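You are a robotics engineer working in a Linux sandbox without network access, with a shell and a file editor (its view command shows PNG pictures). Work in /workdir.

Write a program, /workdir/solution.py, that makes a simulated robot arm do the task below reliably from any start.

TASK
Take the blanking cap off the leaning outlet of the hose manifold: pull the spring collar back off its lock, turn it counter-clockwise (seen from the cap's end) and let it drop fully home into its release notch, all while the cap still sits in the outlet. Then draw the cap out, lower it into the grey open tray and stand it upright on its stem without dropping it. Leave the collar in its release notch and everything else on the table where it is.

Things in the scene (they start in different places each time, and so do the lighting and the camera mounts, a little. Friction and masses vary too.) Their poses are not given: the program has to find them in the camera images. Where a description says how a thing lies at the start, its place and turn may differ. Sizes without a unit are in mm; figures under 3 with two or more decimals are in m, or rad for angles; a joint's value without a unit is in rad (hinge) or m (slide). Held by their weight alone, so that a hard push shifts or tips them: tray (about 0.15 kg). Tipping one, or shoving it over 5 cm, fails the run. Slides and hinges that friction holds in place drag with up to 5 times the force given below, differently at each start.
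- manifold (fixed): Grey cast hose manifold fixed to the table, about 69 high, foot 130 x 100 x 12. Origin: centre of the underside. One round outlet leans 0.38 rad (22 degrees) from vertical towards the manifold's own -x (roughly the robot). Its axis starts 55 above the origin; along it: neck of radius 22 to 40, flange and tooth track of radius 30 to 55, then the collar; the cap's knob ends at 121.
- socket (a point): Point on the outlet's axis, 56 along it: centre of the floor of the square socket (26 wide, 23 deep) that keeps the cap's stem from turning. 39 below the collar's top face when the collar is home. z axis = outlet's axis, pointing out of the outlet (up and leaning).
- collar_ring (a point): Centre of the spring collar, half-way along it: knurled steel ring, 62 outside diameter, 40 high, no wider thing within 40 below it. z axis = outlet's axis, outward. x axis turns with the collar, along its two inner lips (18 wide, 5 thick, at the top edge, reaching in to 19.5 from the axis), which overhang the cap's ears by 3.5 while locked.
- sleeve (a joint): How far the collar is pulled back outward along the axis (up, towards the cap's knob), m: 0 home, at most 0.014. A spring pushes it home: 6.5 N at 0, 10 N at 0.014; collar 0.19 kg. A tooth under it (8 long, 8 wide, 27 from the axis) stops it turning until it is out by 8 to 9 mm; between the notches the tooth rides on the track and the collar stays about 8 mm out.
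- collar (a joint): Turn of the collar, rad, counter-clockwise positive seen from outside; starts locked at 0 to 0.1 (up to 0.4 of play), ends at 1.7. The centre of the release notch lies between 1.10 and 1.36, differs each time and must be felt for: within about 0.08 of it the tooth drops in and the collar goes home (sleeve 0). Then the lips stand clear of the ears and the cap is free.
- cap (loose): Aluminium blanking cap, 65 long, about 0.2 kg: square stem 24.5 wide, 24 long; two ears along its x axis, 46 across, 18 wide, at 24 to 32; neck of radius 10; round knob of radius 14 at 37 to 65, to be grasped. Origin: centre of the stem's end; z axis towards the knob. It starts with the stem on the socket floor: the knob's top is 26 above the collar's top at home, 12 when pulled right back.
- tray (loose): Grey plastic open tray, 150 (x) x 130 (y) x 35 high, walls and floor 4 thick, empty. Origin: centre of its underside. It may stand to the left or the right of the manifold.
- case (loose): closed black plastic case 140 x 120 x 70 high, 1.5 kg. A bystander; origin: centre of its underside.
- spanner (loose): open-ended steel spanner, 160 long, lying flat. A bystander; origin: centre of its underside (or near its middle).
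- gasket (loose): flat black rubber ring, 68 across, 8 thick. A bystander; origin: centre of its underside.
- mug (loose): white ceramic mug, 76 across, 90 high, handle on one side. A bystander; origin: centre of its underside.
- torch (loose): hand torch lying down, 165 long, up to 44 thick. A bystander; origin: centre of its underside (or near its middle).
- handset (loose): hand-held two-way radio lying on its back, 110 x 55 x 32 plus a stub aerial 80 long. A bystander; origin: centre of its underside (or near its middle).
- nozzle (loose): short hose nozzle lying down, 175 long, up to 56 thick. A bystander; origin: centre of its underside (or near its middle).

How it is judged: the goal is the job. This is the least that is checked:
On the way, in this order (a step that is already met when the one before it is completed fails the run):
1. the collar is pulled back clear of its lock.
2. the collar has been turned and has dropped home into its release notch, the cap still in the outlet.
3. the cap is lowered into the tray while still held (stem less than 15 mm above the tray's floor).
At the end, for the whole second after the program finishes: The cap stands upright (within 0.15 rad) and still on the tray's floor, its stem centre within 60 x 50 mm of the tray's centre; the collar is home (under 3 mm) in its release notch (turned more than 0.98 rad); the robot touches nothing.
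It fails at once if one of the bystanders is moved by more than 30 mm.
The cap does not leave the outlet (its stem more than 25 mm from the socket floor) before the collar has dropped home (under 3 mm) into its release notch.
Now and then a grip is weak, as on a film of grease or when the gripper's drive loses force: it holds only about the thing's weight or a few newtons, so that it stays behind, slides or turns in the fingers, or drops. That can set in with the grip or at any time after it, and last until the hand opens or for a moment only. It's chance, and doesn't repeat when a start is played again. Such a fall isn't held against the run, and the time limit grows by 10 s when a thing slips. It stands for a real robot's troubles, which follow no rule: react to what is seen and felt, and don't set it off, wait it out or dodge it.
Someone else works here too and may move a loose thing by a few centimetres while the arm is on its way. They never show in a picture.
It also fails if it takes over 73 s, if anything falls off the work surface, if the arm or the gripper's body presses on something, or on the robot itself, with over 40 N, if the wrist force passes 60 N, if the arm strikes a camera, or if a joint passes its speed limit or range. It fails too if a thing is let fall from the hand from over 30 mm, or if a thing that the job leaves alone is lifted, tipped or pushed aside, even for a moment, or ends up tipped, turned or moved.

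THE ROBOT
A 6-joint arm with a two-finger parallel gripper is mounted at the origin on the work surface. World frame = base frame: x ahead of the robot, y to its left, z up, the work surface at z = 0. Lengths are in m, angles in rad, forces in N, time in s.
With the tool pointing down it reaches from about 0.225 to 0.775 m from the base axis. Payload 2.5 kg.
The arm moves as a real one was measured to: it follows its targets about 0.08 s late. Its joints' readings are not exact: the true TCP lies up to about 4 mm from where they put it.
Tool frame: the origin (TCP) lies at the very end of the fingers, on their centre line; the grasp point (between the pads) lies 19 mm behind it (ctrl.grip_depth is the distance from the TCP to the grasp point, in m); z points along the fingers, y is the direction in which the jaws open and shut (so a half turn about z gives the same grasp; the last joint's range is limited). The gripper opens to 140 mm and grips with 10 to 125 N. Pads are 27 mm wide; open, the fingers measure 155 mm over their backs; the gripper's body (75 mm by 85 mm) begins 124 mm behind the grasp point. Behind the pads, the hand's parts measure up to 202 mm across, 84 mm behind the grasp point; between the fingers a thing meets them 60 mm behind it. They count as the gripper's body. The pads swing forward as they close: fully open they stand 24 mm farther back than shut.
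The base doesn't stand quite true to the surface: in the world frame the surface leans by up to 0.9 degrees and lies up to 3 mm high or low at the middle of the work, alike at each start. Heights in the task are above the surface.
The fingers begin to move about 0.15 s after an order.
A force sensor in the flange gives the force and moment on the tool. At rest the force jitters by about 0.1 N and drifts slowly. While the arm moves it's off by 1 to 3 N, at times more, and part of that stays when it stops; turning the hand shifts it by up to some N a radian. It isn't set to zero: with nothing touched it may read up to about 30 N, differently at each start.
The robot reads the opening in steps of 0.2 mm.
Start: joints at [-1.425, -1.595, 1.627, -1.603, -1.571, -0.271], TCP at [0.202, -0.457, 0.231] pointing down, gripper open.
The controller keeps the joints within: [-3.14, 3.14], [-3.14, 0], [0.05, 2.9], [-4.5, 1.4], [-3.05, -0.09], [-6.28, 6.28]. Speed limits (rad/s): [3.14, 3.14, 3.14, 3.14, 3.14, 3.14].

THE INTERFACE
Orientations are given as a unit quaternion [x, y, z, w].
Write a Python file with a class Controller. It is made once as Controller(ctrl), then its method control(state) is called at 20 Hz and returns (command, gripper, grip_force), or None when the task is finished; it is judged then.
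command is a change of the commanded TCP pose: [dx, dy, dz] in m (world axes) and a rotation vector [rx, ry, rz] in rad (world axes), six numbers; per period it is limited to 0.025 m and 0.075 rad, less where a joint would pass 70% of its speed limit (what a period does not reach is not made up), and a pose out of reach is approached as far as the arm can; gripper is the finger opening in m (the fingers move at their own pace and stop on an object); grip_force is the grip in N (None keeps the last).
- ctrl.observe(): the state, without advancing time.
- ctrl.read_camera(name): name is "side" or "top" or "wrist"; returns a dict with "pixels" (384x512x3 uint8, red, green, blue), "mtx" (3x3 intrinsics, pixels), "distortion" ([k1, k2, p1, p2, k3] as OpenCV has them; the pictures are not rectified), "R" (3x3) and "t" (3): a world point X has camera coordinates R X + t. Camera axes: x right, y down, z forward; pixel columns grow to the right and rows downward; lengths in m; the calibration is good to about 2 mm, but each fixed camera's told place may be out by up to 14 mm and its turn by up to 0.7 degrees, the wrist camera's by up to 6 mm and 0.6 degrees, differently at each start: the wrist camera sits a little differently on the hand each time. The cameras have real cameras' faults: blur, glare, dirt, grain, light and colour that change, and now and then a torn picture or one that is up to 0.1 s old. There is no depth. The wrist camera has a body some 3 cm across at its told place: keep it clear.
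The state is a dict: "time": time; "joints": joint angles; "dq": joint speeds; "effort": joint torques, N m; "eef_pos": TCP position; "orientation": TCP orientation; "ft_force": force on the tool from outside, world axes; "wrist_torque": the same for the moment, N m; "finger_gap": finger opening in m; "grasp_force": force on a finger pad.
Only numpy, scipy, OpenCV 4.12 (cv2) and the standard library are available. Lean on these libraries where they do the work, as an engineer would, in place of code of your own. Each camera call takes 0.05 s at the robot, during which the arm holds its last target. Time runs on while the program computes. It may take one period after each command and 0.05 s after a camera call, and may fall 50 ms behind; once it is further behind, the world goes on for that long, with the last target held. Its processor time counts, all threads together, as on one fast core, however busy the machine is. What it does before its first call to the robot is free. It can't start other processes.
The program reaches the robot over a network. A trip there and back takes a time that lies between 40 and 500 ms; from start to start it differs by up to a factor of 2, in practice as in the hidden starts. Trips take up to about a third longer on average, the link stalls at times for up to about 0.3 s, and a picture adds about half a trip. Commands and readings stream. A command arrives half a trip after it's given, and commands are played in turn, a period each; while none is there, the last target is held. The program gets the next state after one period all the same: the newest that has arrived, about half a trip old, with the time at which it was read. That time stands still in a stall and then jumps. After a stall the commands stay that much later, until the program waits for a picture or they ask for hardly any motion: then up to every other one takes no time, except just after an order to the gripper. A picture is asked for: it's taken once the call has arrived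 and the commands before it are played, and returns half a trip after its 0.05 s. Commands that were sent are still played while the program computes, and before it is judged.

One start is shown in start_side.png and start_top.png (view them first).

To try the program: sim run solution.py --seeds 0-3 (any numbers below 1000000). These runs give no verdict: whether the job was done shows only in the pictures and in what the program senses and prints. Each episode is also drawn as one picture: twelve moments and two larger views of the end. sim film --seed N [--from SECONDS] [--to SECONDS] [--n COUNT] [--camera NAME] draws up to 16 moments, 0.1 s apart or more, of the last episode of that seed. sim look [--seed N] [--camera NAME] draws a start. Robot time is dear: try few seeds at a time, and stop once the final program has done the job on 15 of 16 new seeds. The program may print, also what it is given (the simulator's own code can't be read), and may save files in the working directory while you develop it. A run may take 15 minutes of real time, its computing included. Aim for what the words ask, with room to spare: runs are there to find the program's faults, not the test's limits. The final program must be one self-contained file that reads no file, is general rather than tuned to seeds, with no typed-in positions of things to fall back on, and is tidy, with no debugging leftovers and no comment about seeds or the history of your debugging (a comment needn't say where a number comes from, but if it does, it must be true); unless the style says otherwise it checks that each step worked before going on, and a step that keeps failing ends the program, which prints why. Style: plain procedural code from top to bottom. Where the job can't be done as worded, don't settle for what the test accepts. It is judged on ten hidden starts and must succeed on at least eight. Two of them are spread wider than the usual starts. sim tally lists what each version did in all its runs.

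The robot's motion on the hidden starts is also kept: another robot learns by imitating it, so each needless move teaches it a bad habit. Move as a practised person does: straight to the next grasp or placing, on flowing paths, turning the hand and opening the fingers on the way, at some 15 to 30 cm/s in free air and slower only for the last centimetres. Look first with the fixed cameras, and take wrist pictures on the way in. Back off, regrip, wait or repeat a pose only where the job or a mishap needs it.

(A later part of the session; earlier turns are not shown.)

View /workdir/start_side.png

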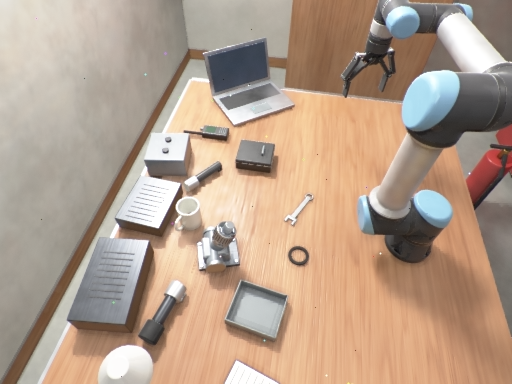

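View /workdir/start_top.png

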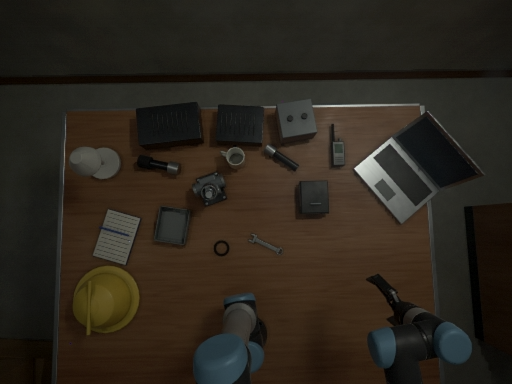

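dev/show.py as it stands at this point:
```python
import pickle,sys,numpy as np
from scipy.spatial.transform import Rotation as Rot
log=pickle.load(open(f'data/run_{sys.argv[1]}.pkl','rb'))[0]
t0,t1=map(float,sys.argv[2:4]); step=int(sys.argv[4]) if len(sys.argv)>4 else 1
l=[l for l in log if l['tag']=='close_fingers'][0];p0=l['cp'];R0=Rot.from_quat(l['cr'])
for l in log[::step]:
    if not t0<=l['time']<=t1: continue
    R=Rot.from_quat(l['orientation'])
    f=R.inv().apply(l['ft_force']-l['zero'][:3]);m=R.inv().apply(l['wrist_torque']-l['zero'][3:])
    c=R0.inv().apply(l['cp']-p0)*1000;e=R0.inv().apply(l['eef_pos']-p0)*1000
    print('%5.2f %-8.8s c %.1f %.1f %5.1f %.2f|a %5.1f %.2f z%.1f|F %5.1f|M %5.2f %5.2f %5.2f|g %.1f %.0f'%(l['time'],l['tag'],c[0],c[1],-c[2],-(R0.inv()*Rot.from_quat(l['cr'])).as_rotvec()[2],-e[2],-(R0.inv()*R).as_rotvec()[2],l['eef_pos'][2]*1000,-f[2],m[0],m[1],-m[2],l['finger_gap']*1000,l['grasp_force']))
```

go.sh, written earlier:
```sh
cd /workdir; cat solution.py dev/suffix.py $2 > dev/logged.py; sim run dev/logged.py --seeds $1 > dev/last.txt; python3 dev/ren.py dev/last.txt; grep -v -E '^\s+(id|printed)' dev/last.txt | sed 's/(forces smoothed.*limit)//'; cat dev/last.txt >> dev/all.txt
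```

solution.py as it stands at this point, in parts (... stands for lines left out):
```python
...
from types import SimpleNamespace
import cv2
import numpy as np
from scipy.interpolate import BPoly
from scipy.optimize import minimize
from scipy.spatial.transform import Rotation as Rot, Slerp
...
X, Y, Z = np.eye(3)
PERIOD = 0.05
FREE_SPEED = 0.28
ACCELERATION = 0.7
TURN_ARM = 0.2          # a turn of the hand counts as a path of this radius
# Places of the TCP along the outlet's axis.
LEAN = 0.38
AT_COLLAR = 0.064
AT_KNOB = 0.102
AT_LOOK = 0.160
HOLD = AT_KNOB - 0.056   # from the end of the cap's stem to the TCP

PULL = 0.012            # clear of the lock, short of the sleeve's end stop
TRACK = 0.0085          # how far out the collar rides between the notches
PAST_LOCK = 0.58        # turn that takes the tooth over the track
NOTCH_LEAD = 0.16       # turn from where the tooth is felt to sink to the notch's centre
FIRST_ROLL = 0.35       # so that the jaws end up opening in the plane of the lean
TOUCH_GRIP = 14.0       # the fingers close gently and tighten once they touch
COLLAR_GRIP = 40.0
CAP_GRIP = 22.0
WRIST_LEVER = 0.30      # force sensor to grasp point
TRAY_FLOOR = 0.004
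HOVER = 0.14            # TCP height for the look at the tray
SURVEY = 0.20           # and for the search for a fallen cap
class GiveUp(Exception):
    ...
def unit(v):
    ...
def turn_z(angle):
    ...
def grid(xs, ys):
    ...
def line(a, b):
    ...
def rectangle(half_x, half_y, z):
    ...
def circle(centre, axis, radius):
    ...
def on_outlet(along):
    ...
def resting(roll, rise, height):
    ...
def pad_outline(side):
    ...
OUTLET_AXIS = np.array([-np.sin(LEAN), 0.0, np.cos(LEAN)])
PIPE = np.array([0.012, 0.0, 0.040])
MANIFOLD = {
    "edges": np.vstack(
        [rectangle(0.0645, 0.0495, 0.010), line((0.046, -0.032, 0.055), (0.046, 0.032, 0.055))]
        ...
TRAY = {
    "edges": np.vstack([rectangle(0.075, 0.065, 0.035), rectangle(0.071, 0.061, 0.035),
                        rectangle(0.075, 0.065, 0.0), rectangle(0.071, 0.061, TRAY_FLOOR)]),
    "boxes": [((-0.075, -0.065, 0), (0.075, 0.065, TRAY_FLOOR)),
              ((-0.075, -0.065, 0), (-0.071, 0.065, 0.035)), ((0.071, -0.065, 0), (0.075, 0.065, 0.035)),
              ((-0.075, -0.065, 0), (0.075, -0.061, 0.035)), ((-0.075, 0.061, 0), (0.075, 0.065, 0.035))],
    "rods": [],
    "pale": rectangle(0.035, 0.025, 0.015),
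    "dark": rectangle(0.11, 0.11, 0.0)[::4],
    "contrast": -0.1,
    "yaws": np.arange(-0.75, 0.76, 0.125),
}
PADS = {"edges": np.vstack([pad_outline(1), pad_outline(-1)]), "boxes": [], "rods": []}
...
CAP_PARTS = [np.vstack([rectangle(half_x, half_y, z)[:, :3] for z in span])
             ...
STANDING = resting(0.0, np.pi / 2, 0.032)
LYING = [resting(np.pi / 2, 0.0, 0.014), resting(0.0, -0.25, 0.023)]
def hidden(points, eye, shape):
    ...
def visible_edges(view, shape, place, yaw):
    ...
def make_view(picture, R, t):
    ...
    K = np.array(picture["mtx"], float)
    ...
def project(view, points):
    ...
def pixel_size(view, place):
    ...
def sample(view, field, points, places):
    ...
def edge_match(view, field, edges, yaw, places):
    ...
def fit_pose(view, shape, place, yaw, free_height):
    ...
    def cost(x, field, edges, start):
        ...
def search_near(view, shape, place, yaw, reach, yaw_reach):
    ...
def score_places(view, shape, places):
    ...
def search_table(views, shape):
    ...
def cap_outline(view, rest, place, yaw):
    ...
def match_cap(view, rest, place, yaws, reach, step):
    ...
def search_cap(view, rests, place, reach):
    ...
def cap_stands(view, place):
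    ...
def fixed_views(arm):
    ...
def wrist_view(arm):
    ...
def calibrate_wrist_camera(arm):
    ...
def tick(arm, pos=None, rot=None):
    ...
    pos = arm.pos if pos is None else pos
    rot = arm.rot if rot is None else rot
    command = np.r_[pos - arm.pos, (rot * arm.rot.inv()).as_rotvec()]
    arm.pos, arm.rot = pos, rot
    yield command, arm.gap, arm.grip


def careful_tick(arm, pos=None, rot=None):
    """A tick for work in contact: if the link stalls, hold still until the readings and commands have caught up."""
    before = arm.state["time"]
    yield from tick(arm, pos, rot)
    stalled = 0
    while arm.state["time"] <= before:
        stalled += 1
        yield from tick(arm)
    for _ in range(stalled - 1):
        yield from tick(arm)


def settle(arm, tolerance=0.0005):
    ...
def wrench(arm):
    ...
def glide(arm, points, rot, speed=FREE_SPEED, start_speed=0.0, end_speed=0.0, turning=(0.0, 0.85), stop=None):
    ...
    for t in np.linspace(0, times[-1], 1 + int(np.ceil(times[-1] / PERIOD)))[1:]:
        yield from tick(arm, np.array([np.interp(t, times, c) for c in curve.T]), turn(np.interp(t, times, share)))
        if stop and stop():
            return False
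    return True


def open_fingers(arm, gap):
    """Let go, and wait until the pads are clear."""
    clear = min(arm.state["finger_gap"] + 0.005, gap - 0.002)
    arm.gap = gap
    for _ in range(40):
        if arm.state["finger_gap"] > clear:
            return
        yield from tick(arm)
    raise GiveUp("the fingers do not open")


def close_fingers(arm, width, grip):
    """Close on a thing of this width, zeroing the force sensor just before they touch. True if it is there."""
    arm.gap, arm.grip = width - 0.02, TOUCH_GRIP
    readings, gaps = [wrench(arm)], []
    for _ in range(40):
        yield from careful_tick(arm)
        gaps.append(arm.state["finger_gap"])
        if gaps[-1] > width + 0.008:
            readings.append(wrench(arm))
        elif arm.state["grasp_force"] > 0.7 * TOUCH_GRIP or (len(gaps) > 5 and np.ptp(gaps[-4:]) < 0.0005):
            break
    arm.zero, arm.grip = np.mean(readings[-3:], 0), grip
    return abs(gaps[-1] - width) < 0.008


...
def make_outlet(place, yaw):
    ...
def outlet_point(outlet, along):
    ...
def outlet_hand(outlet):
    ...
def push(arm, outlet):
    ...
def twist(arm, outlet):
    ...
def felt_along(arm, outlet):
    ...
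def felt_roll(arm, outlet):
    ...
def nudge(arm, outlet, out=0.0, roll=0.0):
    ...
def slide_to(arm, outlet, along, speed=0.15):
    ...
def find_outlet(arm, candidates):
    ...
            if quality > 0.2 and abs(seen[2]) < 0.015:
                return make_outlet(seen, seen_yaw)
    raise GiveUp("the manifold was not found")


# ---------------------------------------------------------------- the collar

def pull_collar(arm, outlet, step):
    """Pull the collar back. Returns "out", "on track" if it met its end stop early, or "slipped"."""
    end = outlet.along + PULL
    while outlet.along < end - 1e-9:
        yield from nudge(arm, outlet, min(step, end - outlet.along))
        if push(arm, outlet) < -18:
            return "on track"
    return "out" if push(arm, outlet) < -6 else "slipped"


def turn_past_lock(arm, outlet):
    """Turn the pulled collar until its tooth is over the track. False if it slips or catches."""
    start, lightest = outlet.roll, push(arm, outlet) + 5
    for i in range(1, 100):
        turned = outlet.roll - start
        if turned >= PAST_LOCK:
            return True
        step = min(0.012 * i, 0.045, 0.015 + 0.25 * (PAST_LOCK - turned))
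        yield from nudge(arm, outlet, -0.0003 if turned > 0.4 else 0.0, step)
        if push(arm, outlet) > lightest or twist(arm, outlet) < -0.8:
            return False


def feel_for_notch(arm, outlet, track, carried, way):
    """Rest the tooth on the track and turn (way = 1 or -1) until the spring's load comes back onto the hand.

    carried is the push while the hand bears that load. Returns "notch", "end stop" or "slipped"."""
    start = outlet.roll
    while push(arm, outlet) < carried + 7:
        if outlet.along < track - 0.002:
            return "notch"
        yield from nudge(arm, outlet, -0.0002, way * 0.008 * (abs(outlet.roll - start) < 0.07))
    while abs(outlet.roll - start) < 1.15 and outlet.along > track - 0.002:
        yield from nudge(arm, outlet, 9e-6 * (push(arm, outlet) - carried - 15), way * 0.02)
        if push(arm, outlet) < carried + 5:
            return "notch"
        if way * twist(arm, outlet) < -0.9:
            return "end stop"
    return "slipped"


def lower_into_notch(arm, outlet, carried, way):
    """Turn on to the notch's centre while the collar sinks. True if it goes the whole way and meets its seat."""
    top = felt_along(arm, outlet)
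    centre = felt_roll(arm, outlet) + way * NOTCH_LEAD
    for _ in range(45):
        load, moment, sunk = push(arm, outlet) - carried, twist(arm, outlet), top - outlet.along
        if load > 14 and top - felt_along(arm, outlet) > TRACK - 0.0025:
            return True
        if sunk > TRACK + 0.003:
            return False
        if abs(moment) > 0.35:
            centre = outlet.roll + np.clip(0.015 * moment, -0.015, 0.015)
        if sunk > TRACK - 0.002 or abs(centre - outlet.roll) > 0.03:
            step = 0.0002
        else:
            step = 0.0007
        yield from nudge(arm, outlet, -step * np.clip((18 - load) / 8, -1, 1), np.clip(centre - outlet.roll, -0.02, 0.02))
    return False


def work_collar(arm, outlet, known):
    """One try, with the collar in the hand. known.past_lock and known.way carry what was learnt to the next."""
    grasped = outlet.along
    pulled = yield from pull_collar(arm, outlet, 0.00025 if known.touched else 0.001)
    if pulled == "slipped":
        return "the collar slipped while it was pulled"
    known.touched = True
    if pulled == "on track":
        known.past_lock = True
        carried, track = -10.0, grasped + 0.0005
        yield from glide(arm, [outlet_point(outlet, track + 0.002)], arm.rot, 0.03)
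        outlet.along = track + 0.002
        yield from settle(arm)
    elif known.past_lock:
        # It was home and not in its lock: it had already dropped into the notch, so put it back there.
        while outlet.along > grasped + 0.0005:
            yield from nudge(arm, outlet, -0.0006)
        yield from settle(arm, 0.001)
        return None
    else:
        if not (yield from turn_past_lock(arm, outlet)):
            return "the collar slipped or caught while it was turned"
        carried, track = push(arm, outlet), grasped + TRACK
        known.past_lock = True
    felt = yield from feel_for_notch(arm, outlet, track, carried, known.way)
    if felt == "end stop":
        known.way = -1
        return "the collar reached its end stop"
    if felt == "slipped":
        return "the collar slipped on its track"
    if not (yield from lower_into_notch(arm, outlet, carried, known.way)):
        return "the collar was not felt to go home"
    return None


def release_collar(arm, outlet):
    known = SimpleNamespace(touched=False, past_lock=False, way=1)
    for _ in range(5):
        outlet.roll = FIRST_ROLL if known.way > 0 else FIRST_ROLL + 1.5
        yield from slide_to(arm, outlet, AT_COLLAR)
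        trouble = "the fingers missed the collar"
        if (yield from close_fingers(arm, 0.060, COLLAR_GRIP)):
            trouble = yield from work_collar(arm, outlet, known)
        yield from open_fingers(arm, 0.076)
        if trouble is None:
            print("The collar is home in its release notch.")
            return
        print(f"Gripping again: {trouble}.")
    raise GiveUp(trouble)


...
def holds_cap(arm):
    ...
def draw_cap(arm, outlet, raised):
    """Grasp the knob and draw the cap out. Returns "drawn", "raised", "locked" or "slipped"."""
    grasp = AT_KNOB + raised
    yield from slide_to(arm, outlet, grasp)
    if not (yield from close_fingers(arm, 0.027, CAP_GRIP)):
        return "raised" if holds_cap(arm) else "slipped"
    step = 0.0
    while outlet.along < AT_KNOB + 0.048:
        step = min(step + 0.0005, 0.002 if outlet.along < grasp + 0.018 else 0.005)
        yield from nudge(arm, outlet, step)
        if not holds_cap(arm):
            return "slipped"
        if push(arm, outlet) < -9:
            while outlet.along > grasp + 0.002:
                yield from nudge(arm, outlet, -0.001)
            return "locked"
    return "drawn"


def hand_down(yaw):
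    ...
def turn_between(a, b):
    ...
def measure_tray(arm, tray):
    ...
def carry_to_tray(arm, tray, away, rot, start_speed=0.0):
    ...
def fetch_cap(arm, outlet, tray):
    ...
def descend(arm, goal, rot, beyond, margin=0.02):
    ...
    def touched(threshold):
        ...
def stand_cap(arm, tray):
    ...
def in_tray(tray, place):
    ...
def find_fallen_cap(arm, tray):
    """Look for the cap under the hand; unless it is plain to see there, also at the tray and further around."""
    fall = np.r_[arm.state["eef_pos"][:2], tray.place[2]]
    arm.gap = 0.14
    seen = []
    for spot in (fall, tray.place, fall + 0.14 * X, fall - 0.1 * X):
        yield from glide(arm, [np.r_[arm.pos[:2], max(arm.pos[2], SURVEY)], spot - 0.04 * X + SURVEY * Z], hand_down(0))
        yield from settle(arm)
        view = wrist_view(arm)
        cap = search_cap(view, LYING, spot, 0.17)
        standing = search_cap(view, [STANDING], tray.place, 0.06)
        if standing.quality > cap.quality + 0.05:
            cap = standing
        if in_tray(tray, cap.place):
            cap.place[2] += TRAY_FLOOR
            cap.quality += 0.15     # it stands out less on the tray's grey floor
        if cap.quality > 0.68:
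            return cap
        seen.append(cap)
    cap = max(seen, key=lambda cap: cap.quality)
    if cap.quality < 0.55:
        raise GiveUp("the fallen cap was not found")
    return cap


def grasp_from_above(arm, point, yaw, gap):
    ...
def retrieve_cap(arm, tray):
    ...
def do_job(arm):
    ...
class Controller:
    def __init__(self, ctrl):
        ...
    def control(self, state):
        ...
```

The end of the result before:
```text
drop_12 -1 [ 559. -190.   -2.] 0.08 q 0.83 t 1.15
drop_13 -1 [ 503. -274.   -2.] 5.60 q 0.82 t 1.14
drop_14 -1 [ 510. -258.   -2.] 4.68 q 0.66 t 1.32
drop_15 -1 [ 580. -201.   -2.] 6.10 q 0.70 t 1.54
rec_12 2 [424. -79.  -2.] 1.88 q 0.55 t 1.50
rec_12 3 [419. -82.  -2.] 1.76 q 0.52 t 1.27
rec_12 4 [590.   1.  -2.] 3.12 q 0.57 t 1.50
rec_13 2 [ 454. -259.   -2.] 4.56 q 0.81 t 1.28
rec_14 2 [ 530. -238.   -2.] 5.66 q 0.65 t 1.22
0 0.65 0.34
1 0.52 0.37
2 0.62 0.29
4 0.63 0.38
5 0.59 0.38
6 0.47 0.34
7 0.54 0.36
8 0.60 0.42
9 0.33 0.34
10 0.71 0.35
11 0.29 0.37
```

```bash
cd /workdir; python3 - <<'E'
s=open('solution.py').read()
def rep(a,b):
    global s
    assert s.count(a)==1,a
    s=s.replace(a,b)
rep('''        if cap.quality > 0.68:
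            return cap
        seen.append(cap)
    cap = max(seen, key=lambda cap: cap.quality)
    if cap.quality < 0.55:
        raise GiveUp("the fallen cap was not found")
    return cap
''','''        if cap.quality > 0.64:
            return cap
        if cap.quality > (0.5 if in_tray(tray, cap.place) else 0.6):
            seen.append(cap)
    if not seen:
        raise GiveUp("the fallen cap was not found")
    return max(seen, key=lambda cap: cap.quality)
''')
open('solution.py','w').write(s)
E
cat > dev/fault.py <<'E'

# ---- injected slack grips, for testing the recoveries only
FAULTS=@F@
_S={'on':None,'n':{}}
def tick(arm,pos=None,rot=None):
    f=sys._getframe(1)
    while f.f_code.co_name in('nudge','careful_tick','glide'): f=f.f_back
    tag=f.f_code.co_name
    _LOG.append(dict(arm.state,cp=arm.pos if pos is None else pos,cr=(arm.rot if rot is None else rot).as_quat(),tag=tag,zero=arm.zero.copy()))
    _S['n'][tag]=_S['n'].get(tag,0)+1
    for t,n,gap,dur in FAULTS:
        if t==tag and _S['n'][tag]==n: _S['on']=[gap,dur];print('  FAULT',t,arm.state['time'])
    c=next(_tick(arm,pos,rot))
    if _S['on'] and (tag=='open_fingers' or _S['on'][1]==0): _S['on']=None
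    if _S['on']: _S['on'][1]-=1; c=(c[0],_S['on'][0],c[2])
    yield c
E
f(){ sed "s/@F@/$2/" dev/fault.py > dev/f.py; bash dev/go.sh $1 dev/f.py | grep -v -E 'PADS|table|drawn,|^1 run'; }
f 20 "[('pull_collar',3,.063,99),('draw_cap',1,.030,17)]"
f 21 "[('turn_past_lock',14,.063,99),('descend',1,.034,3)]"
f 22 "[('feel_for_notch',14,.063,99),('draw_cap',12,.030,5)]"
f 23 "[('lower_into_notch',5,.063,99)]"
```

```text
seed 20: ran (21.96 s, 0.45 s of it while the program computed)
  peaks : {'wrist_N': 11.99, 'joint_speed': 0.28}; upsets: ['tray was moved 26 mm at 15.8 s']
      fit ['MANIFOLD'] [656.1 -58.8  -3.7] d [-6.  4. -4.] yaw -0.093 d 0.008 q 0.39
      FAULT pull_collar 5.1167
    Gripping again: the collar slipped while it was pulled.
    The collar is home in its release notch.
      FAULT draw_cap 11.6167
    Gripping again: the cap stayed in the outlet.
      fit ['TRAY'] [435.4 192.2  -3. ] d [-27.  16.   1.] yaw -0.073 d 0.009 q 0.36
    The cap stands in the tray.
seed 21: ran (16.82 s, 0.21 s of it while the program computed)
  peaks : {'wrist_N': 23.81, 'joint_speed': 0.28}
      fit ['MANIFOLD'] [ 608.2 -108.8   -3.6] d [  2. -15.  -4.] yaw -0.409 d -0.008 q 0.36
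      FAULT turn_past_lock 5.8333
    Gripping again: the collar slipped on its track.
    Giving up: the arm does not reach its target.
seed 22: ran (18.49 s, 0.45 s of it while the program computed)
  peaks : {'wrist_N': 38.86, 'joint_speed': 0.29}
      fit ['MANIFOLD'] [ 546.3 -105.4   -3.5] d [ 6. -2. -4.] yaw 0.146 d -0.003 q 0.38
      FAULT feel_for_notch 7.25
    Gripping again: the collar slipped on its track.
    Giving up: the arm does not reach its target.
seed 23: ran (23.66 s, 0.35 s of it while the program computed)
  peaks : {'wrist_N': 24.09, 'joint_speed': 0.28}; upsets: ['tray was moved 27 mm at 18.2 s']
      fit ['MANIFOLD'] [542.3 -81.   -3.7] d [ 1.  0. -4.] yaw -0.530 d -0.029 q 0.32
      FAULT lower_into_notch 7.6833
    Gripping again: the collar was not felt to go home.
    The collar is home in its release notch.
      fit ['TRAY'] [4.863e+02 2.700e+02 4.000e-01] d [27. 24.  4.] yaw -0.199 d -0.031 q 0.44
    The cap stands in the tray.
```

```bash
cd /workdir; python3 dev/show.py 21 5.7 7.2;echo; python3 dev/show.py 21 11.6 14.6 2; echo;  python3 dev/show.py 22 11 16.5 2|tail -42
```

```text
 5.73 turn_pas c 1.0 -0.1  11.7 0.48|a  11.3 0.32 z121.3|F -11.6|M -0.31  0.18 -0.00|g 58.2 44
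 5.78 turn_pas c 1.1 -0.1  11.4 0.52|a  11.2 0.37 z121.3|F -12.6|M -0.30  0.14 -0.00|g 58.2 44
 5.83 turn_pas c 1.1 -0.0  11.1 0.55|a  11.2 0.41 z121.3|F -11.9|M -0.28  0.09 -0.00|g 58.2 44
 5.88 turn_pas c 1.1 -0.0  10.8 0.57|a  11.0 0.46 z121.1|F -11.9|M -0.28  0.00 -0.00|g 58.2 44
 5.93 turn_pas c 1.1 -0.0  10.5 0.59|a  10.8 0.50 z120.8|F -11.5|M -0.29  0.01 -0.00|g 58.2 44
 5.98 feel_for c 1.1 0.0  10.3 0.60|a  10.4 0.53 z120.5|F -10.9|M -0.28 -0.03 -0.00|g 58.2 44
 6.03 feel_for c 1.1 0.0  10.1 0.60|a  10.2 0.56 z120.3|F -11.2|M -0.28 -0.07 -0.01|g 59.2 24
 6.08 feel_for c 1.1 0.0  10.1 0.62|a  10.2 0.58 z120.5|F   0.1|M -0.10 -0.00  0.02|g 62.9 0
 6.13 feel_for c 1.1 0.0  10.0 0.64|a  10.3 0.59 z120.7|F   0.5|M -0.08 -0.03 -0.00|g 63.0 0
 6.18 feel_for c 1.1 0.1  10.0 0.66|a  10.2 0.60 z120.6|F  -0.2|M -0.08 -0.03 -0.00|g 63.0 0
 6.23 feel_for c 1.1 0.1  10.0 0.68|a  10.1 0.62 z120.5|F  -0.2|M -0.08 -0.02 -0.00|g 63.0 0
 6.28 feel_for c 1.1 0.1   9.9 0.70|a  10.1 0.64 z120.5|F  -0.4|M -0.09 -0.01 -0.00|g 63.0 0
 6.33 feel_for c 1.1 0.1   9.9 0.72|a  10.0 0.66 z120.5|F  -0.3|M -0.08 -0.03 -0.00|g 63.0 0
 6.38 feel_for c 1.1 0.1   9.8 0.74|a  10.0 0.68 z120.5|F  -1.0|M -0.10 -0.03 -0.00|g 63.0 0
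 6.43 feel_for c 1.1 0.1   9.8 0.76|a   9.9 0.70 z120.4|F  -0.8|M -0.09 -0.04 -0.00|g 63.0 0
 6.48 feel_for c 1.1 0.1   9.7 0.78|a   9.9 0.72 z120.4|F  -0.3|M -0.08 -0.02 -0.00|g 63.0 0
 6.53 feel_for c 1.1 0.1   9.7 0.80|a   9.8 0.74 z120.3|F  -0.6|M  0.17  0.20  0.00|g 63.0 0
 6.58 feel_for c 1.1 0.0   9.7 0.82|a   9.8 0.76 z120.3|F  -1.0|M  0.30  0.34 -0.01|g 63.0 1
 6.63 feel_for c 1.1 -0.0   9.6 0.84|a   9.7 0.78 z120.2|F  -0.9|M  0.43  0.48 -0.00|g 63.0 1
 6.68 feel_for c 1.1 -0.1   9.6 0.86|a   9.7 0.80 z120.2|F   0.7|M  0.56  0.55 -0.00|g 63.0 1
 6.73 feel_for c 1.1 -0.1   9.5 0.88|a   9.6 0.82 z120.1|F   0.1|M  0.62  0.65  0.00|g 63.0 1
 6.78 feel_for c 1.1 -0.2   9.5 0.90|a   9.6 0.84 z120.0|F   0.2|M  0.67  0.70  0.00|g 63.0 1
 6.83 feel_for c 1.1 -0.3   9.5 0.92|a   9.5 0.86 z119.9|F  -0.5|M  0.68  0.73  0.00|g 63.0 1
 6.88 feel_for c 1.1 -0.3   9.4 0.94|a   9.5 0.88 z119.9|F  -0.4|M  0.67  0.70  0.00|g 63.0 1
 6.93 feel_for c 1.1 -0.4   9.4 0.96|a   9.4 0.90 z119.8|F  -0.5|M  0.64  0.67  0.00|g 63.0 1
 6.98 feel_for c 1.1 -0.5   9.3 0.98|a   9.4 0.92 z119.8|F  -0.9|M  0.58  0.59  0.00|g 63.0 1
 7.03 feel_for c 1.1 -0.5   9.3 1.00|a   9.4 0.94 z119.8|F  -0.8|M  0.53  0.55  0.00|g 63.0 1
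 7.08 feel_for c 1.1 -0.6   9.2 1.02|a   9.3 0.96 z119.7|F  -1.0|M  0.46  0.47  0.00|g 63.0 1
 7.13 feel_for c 1.1 -0.6   9.2 1.04|a   9.3 0.98 z119.7|F  -0.7|M  0.38  0.36  0.00|g 63.0 1
 7.18 feel_for c 1.1 -0.6   9.2 1.06|a   9.3 1.00 z119.7|F  -0.4|M  0.29  0.27 -0.00|g 63.0 1

11.63 slide_to c 0.6 -0.9   0.9 -0.00|a   2.0 0.08 z112.7|F  -0.1|M  0.20 -0.08  0.47|g 76.0 0
11.73 close_fi c 0.6 -0.9   0.0 -0.00|a   1.5 0.02 z112.3|F  -0.3|M  0.21 -0.10  0.51|g 76.0 0
11.83 close_fi c 0.6 -0.9   0.0 -0.00|a   0.4 0.00 z111.3|F  -0.1|M  0.22 -0.13  0.51|g 76.0 0
11.93 close_fi c 0.6 -0.9   0.0 -0.00|a   0.0 0.00 z110.9|F   0.2|M  0.23 -0.11  0.51|g 75.0 0
12.03 pull_col c 0.6 -0.9   0.3 -0.00|a   0.2 -0.00 z111.2|F   7.6|M -0.67 -1.22 -0.03|g 59.2 19
12.13 pull_col c 0.3 -0.7   0.8 -0.00|a   0.4 -0.00 z111.3|F   7.6|M -0.81 -1.26 -0.06|g 58.4 48
12.23 pull_col c 0.3 -0.6   1.3 -0.00|a   0.6 -0.00 z111.5|F  -1.9|M -0.83  0.51 -0.08|g 58.4 47
12.33 pull_col c 0.6 -0.5   1.8 -0.00|a   0.9 -0.00 z111.8|F -10.2|M -0.81  1.86 -0.05|g 58.4 46
12.43 pull_col c 0.8 -0.4   2.3 -0.00|a   1.2 -0.00 z112.1|F -11.2|M -0.67  1.84 -0.06|g 58.4 46
12.53 pull_col c 1.1 -0.3   2.8 -0.00|a   1.6 -0.00 z112.4|F -10.9|M -0.53  1.45 -0.05|g 58.4 46
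12.63 pull_col c 1.2 -0.2   3.3 -0.00|a   2.0 -0.00 z112.8|F -11.0|M -0.43  1.12 -0.06|g 58.4 46
12.73 pull_col c 1.4 -0.2   3.8 -0.00|a   2.4 -0.00 z113.2|F -10.8|M -0.35  0.82 -0.05|g 58.4 46
12.83 pull_col c 1.5 -0.1   4.3 -0.00|a   2.8 -0.00 z113.6|F -11.2|M -0.29  0.63 -0.06|g 58.4 46
12.93 pull_col c 1.6 -0.1   4.8 -0.00|a   3.3 -0.00 z114.1|F -10.9|M -0.23  0.48 -0.06|g 58.4 46
13.03 pull_col c 1.6 -0.1   5.3 -0.00|a   3.7 -0.00 z114.5|F -11.4|M -0.19  0.38 -0.05|g 58.4 46
13.13 pull_col c 1.7 -0.1   5.8 -0.00|a   4.2 -0.00 z115.0|F -11.4|M -0.15  0.31 -0.05|g 58.4 46
13.23 pull_col c 1.7 -0.0   6.3 -0.00|a   4.6 -0.00 z115.4|F -11.7|M -0.12  0.25 -0.03|g 58.4 46
13.33 pull_col c 1.7 -0.0   6.8 -0.00|a   5.1 -0.00 z115.8|F -12.2|M -0.11  0.22 -0.04|g 58.4 46
13.43 pull_col c 1.8 -0.0   7.3 -0.00|a   5.6 -0.00 z116.3|F -12.3|M -0.11  0.18 -0.06|g 58.4 46
13.53 pull_col c 1.8 0.0   7.8 -0.00|a   6.1 -0.00 z116.7|F -12.6|M -0.09  0.16 -0.06|g 58.4 46
13.63 pull_col c 1.8 0.0   8.3 -0.00|a   6.6 -0.00 z117.2|F -12.6|M -0.09  0.14 -0.06|g 58.4 46
13.73 work_col c 1.8 0.0   7.7 -0.00|a   7.0 -0.00 z117.5|F -19.8|M -0.30  0.95 -0.07|g 58.4 46
13.83 work_col c 1.8 0.0   4.8 -0.00|a   7.1 -0.00 z117.6|F -23.6|M -0.44  1.74 -0.05|g 58.4 45
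13.93 work_col c 1.8 0.0   2.5 -0.00|a   5.8 -0.00 z116.4|F -12.2|M -0.02 -0.01 -0.05|g 58.4 46
14.03 settle   c 1.8 0.0   2.5 -0.00|a   3.2 -0.00 z114.0|F -11.9|M  0.01  0.08 -0.04|g 58.4 46
14.13 settle   c 1.8 0.0   2.5 -0.00|a   1.8 -0.00 z112.7|F -10.7|M  0.02  0.05 -0.06|g 58.4 46
14.23 settle   c 1.8 0.0   2.5 -0.00|a   1.7 -0.00 z112.7|F -10.7|M  0.02 -0.05 -0.06|g 58.4 46
14.33 settle   c 1.8 0.0   2.5 -0.00|a   1.7 -0.00 z112.7|F -10.7|M  0.03 -0.10 -0.06|g 58.4 46
14.43 settle   c 1.8 0.0   2.5 -0.00|a   1.7 -0.00 z112.6|F -10.6|M  0.02 -0.07 -0.06|g 58.4 46
14.53 settle   c 1.8 0.0   2.5 -0.00|a   1.7 -0.00 z112.7|F -10.5|M  0.02 -0.09 -0.06|g 58.4 46

12.35 slide_to c 1.2 -2.7   2.2 0.14|a   2.9 0.34 z113.7|F   0.6|M -0.01 -1.38 -0.04|g 76.0 0
12.45 slide_to c 1.2 -2.7   1.8 0.06|a   2.7 0.26 z113.5|F   1.5|M -0.07 -1.43 -0.10|g 76.0 0
12.55 slide_to c 1.2 -2.7   1.4 0.01|a   2.4 0.19 z113.3|F   1.1|M -0.13 -1.49 -0.17|g 76.0 0
12.65 slide_to c 1.2 -2.7   0.0 0.00|a   2.1 0.12 z113.0|F   1.1|M -0.18 -1.52 -0.24|g 76.0 0
12.75 close_fi c 1.2 -2.7   0.0 0.00|a   1.7 0.05 z112.6|F   0.4|M -0.24 -1.59 -0.27|g 76.0 0
12.85 close_fi c 1.2 -2.7   0.0 0.00|a   1.1 0.01 z112.0|F   0.8|M -0.28 -1.60 -0.31|g 76.0 0
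12.95 close_fi c 1.2 -2.7   0.0 0.00|a   0.1 0.00 z111.1|F   0.8|M -0.27 -1.61 -0.29|g 76.0 0
13.05 close_fi c 1.2 -2.7   0.0 0.00|a   0.1 0.00 z111.1|F   3.0|M -5.34 -0.13 -0.16|g 64.3 8
13.15 pull_col c 1.2 -2.3   0.5 -0.00|a   0.9 0.00 z112.2|F   5.9|M -2.41  0.19  0.46|g 60.8 20
13.25 pull_col c 1.2 -2.0   1.0 -0.00|a   0.9 0.00 z112.2|F   8.8|M -1.77 -0.59  0.56|g 59.8 48
13.35 pull_col c 1.3 -1.6   1.5 -0.00|a   1.1 0.00 z112.4|F   4.9|M -2.32  0.11  0.42|g 59.8 48
13.45 pull_col c 1.3 -1.3   2.0 -0.00|a   1.4 0.00 z112.6|F   2.4|M -1.95  0.33  0.39|g 59.8 47
13.55 pull_col c 1.4 -1.0   2.5 -0.00|a   1.7 0.00 z113.0|F  -1.5|M -2.11  0.70  0.24|g 59.8 47
13.65 pull_col c 1.6 -0.7   3.0 -0.00|a   2.0 0.00 z113.3|F  -5.2|M -1.85  1.22  0.18|g 59.8 47
13.75 pull_col c 1.8 -0.4   3.5 -0.00|a   2.3 0.00 z113.6|F  -9.4|M -1.92  1.47  0.11|g 59.8 47
13.85 pull_col c 2.0 -0.2   4.0 -0.00|a   2.6 0.00 z113.9|F -11.0|M -1.67  1.45  0.09|g 59.8 47
13.95 pull_col c 2.2 0.0   4.5 -0.00|a   3.0 0.00 z114.2|F -10.4|M -1.23  1.17  0.07|g 59.8 47
14.05 pull_col c 2.3 0.2   5.0 -0.00|a   3.3 -0.00 z114.6|F -10.9|M -0.82  0.83  0.08|g 59.8 47
14.15 pull_col c 2.4 0.2   5.5 -0.00|a   3.7 -0.00 z115.0|F -11.1|M -0.50  0.52  0.09|g 59.8 47
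14.25 pull_col c 2.4 0.3   6.0 -0.00|a   4.1 -0.00 z115.4|F -11.0|M -0.29  0.28  0.07|g 59.8 47
14.35 pull_col c 2.5 0.3   6.5 -0.00|a   4.5 -0.00 z115.8|F -11.2|M -0.14  0.11  0.07|g 59.8 47
14.45 pull_col c 2.5 0.3   7.0 -0.00|a   5.0 -0.00 z116.2|F -11.5|M -0.07  0.01  0.07|g 59.8 47
14.55 pull_col c 2.5 0.3   7.5 -0.00|a   5.5 -0.00 z116.7|F -11.5|M -0.03 -0.03  0.05|g 59.8 47
14.65 pull_col c 2.5 0.3   8.0 -0.00|a   6.0 -0.00 z117.1|F -12.0|M -0.02 -0.03  0.06|g 59.8 47
14.75 pull_col c 2.5 0.3   8.5 -0.00|a   6.5 -0.00 z117.6|F -11.8|M -0.03 -0.03  0.07|g 59.8 47
14.85 pull_col c 2.5 0.4   9.0 -0.00|a   6.9 -0.00 z118.0|F -12.1|M -0.06 -0.00  0.05|g 59.8 47
14.95 pull_col c 2.5 0.4   9.5 -0.00|a   7.5 -0.00 z118.5|F -12.2|M -0.07  0.00  0.05|g 59.8 47
15.05 pull_col c 2.5 0.4  10.0 -0.00|a   8.0 -0.00 z118.9|F -12.2|M -0.07  0.02  0.06|g 59.8 47
15.15 pull_col c 2.5 0.4  10.5 -0.00|a   8.5 -0.00 z119.4|F -12.4|M -0.08  0.06  0.05|g 59.8 47
15.25 work_col c 2.5 0.4  10.0 -0.00|a   8.9 -0.00 z119.8|F -21.6|M -1.07  0.71  0.05|g 59.8 46
15.35 work_col c 2.5 0.4   7.3 -0.00|a   9.0 -0.00 z119.8|F -32.4|M -2.42  1.65  0.06|g 59.8 45
15.45 work_col c 2.5 0.4   4.6 -0.00|a   9.1 -0.00 z120.0|F -37.4|M -3.19  2.21  0.07|g 59.8 45
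15.55 work_col c 2.5 0.4   2.5 -0.00|a   8.2 -0.00 z119.2|F -11.2|M  0.09  0.10  0.03|g 59.8 47
15.65 settle   c 2.5 0.4   2.5 -0.00|a   5.7 -0.00 z116.8|F -11.1|M  0.18 -0.03  0.05|g 59.8 47
15.75 settle   c 2.5 0.4   2.5 -0.00|a   3.1 -0.00 z114.5|F -10.5|M  0.16 -0.02  0.02|g 59.8 47
15.85 settle   c 2.5 0.4   2.5 -0.00|a   2.0 -0.00 z113.4|F  -2.0|M  1.08 -0.79  0.13|g 59.8 48
15.95 settle   c 2.5 0.4   2.5 -0.00|a   2.0 -0.00 z113.5|F  -0.8|M  1.47 -0.91  0.09|g 59.8 48
16.05 settle   c 2.5 0.4   2.5 -0.00|a   2.0 -0.00 z113.5|F  -2.2|M  1.40 -0.76  0.15|g 59.8 48
16.15 settle   c 2.5 0.4   2.5 -0.00|a   2.0 -0.00 z113.4|F  -1.5|M  1.43 -0.87  0.10|g 59.8 48
16.25 settle   c 2.5 0.4   2.5 -0.00|a   2.1 -0.00 z113.5|F  -1.2|M  1.44 -0.89  0.08|g 59.8 48
16.35 settle   c 2.5 0.4   2.5 -0.00|a   2.0 -0.00 z113.4|F  -2.8|M  1.35 -0.80  0.15|g 59.8 48
16.45 settle   c 2.5 0.4   2.5 -0.00|a   2.0 -0.00 z113.4|F  -1.9|M  1.36 -0.92  0.13|g 59.8 48
```

```bash
cd /workdir; python3 - <<'E'
s=open('solution.py').read()
def rep(a,b):
    global s
    assert s.count(a)==1,a
    s=s.replace(a,b)
def cut(a,b,new=''):
    global s
    i=s.index(a);j=s.index(b,i);s=s[:i]+new+s[j:]
rep("PULL = 0.012            # clear","PULL = 0.0112           # clear")
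rep("TRACK = 0.0085          #","TRACK = 0.008           #")
cut("def pull_collar","def turn_past_lock",'''def slack(arm):
    return arm.state["grasp_force"] < 0.3 * arm.grip


def pull_collar(arm, outlet, step):
    """Pull the collar back. Returns where it began to move, and "out", "slipped", or "on track" if it stops early."""
    start, seat = outlet.along, None
    while seat is None:
        yield from nudge(arm, outlet, min(step, 0.0008))
        if push(arm, outlet) < -6:
            seat = felt_along(arm, outlet)
        elif outlet.along > start + 0.01:
            return start, "slipped"
    while outlet.along < seat + PULL - 1e-9:
        yield from nudge(arm, outlet, min(step, seat + PULL - outlet.along))
        if push(arm, outlet) < -18:
            return seat, "on track"
    return seat, "out" if push(arm, outlet) < -6 else "slipped"


def ease_in(arm, outlet, along):
    """Let the pulled collar in again as far as this."""
    while outlet.along > along + 1e-9:
        yield from nudge(arm, outlet, -min(0.001, 0.0002 + 0.3 * (outlet.along - along), outlet.along - along))


''')
rep("    while abs(outlet.roll - start) < 1.15 and outlet.along > track - 0.002:","    while abs(outlet.roll - start) < 1.15 and outlet.along > track - 0.002 and not slack(arm):")
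rep("        if sunk > TRACK + 0.003:","        if sunk > TRACK + 0.0035 or slack(arm):")
rep("> TRACK - 0.0025:","> TRACK - 0.002:")
rep("        if sunk > TRACK - 0.002 or","        if sunk > TRACK - 0.0015 or")
cut("    grasped = outlet.along\n","    felt = yield from feel_for_notch",'''    seat, pulled = yield from pull_collar(arm, outlet, 0.00025 if known.turned else 0.001)
    if pulled == "slipped":
        return "the collar slipped while it was pulled"
    if pulled == "on track":
        yield from ease_in(arm, outlet, seat + 0.001)
        track = seat
    elif known.past_lock:
        # It was home and not in its lock: it had already dropped into the notch, so put it back there.
        yield from ease_in(arm, outlet, seat)
        return None
    else:
        known.turned = True
        if not (yield from turn_past_lock(arm, outlet)):
            return "the collar slipped or caught while it was turned"
        track = seat + TRACK
    carried, known.past_lock = push(arm, outlet), True
''')
rep('''"""One try, with the collar in the hand. known.past_lock and known.way carry what was learnt to the next."""''','''"""One try with the collar in the hand. Returns what went wrong, if anything; known carries over to the next try."""''')
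rep("SimpleNamespace(touched=False,","SimpleNamespace(turned=False,")
rep("FIRST_ROLL if known.way > 0 else FIRST_ROLL + 1.5","min(outlet.roll, FIRST_ROLL + 1.2) if known.past_lock else FIRST_ROLL")
rep('''            while outlet.along > grasp + 0.002:
                yield from nudge(arm, outlet, -0.001)
''','''            yield from ease_in(arm, outlet, grasp + 0.001)
''')
rep('"""Let the pulled collar in again as far as this."""','"""Move back in along the axis as far as this, slowing at the end."""')
open('solution.py','w').write(s)
E
f(){ (sed "s/@F@/$2/" dev/fault.py; echo "$3") > dev/f.py; bash dev/go.sh $1 dev/f.py | grep -v -E 'PADS|table|drawn,|^1 run'; }
f 21 "[('turn_past_lock',10,.063,99),('descend',1,.034,3)]"
f 22 "[('feel_for_notch',14,.063,99),('draw_cap',12,.030,5)]"
f 24 "[]" "_rc=release_collar
def release_collar(a,o):
    global release_collar
    release_collar=_rc
    a.gap=.076
    yield from ()
"
f 25 "[]" "PAST_LOCK=1.53"
```

```text
seed 21: stopped at 30.64 s: the force at the wrist passed 60 N (30.64 s, 4.83 s of it while the program computed)
  peaks : {'wrist_N': 61.17, 'joint_speed': 0.37}
      fit ['MANIFOLD'] [ 608.3 -108.9   -3.8] d [  2. -15.  -4.] yaw -0.408 d -0.007 q 0.36
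      FAULT turn_past_lock 5.7
    Gripping again: the collar slipped or caught while it was turned.
    The collar is home in its release notch.
      fit ['TRAY'] [ 507.1 -311.8   -6.3] d [ 15. -16.  -2.] yaw 0.179 d -0.017 q 0.44
      FAULT descend 15.55
    The cap has fallen: picking it up.
      cap 2 [ 673. -345.   -5.] yaw -0.06 q 0.54 True
      cap 1 [ 459. -275.   -5.] yaw 0.64 q 0.48 False
      cap 2 [ 673. -344.   -5.] yaw -0.06 q 0.51 True
      cap 1 [ 459. -275.   -5.] yaw 0.66 q 0.47 False
      cap 2 [ 595. -141.   -5.] yaw 5.46 q 0.50 False
      cap 1 [ 469. -272.   -5.] yaw 3.82 q 0.40 False
      cap 2 [ 451. -291.   -5.] yaw 2.02 q 0.55 False
      cap 1 [ 452. -275.   -5.] yaw 5.52 q 0.54 False
seed 22: ran (21.23 s, 0.69 s of it while the program computed)
  peaks : {'wrist_N': 44.57, 'joint_speed': 0.29}
      fit ['MANIFOLD'] [ 546.2 -105.3   -3.5] d [ 6. -2. -4.] yaw 0.146 d -0.003 q 0.39
      FAULT feel_for_notch 7.2833
    Gripping again: the collar slipped on its track.
    The collar is home in its release notch.
      FAULT draw_cap 15.4833
      fit ['TRAY'] [ 469.6 -271.    -2.8] d [ 4. -2.  1.] yaw -0.038 d -0.033 q 0.41
      cap 2 [ 462. -303.    1.] yaw 4.74 q 0.42 True
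    The cap stands in the tray.
seed 24: ran (19.77 s, 0.4 s of it while the program computed)
  peaks : {'wrist_N': 15.81, 'joint_speed': 0.34}; upsets: ['tray was moved 35 mm at 14.6 s']
      fit ['MANIFOLD'] [499.6 -53.7  -2.9] d [ 2. -5. -3.] yaw -0.393 d -0.009 q 0.38
    Gripping again: the cap stayed in the outlet.
    Gripping again: the cap is held back.
    The collar is home in its release notch.
      fit ['TRAY'] [400.8 328.2  -1.3] d [-24. -20.   2.] yaw 0.164 d -0.012 q 0.34
    The cap stands in the tray.
seed 25: ran (20.59 s, 0.54 s of it while the program computed)
  peaks : {'wrist_N': 29.85, 'joint_speed': 0.31}
      fit ['MANIFOLD'] [ 484.4 -138.3   -3.6] d [ 9. -7. -4.] yaw -0.230 d 0.004 q 0.40
    Gripping again: the collar slipped or caught while it was turned.
    The collar is home in its release notch.
      fit ['TRAY'] [ 434.3 -397.1   -3.9] d [ 9. -9. -0.] yaw -0.079 d -0.030 q 0.42
      cap 2 [ 389. -406.    0.] yaw 4.68 q 0.39 True
    The cap stands in the tray.
```

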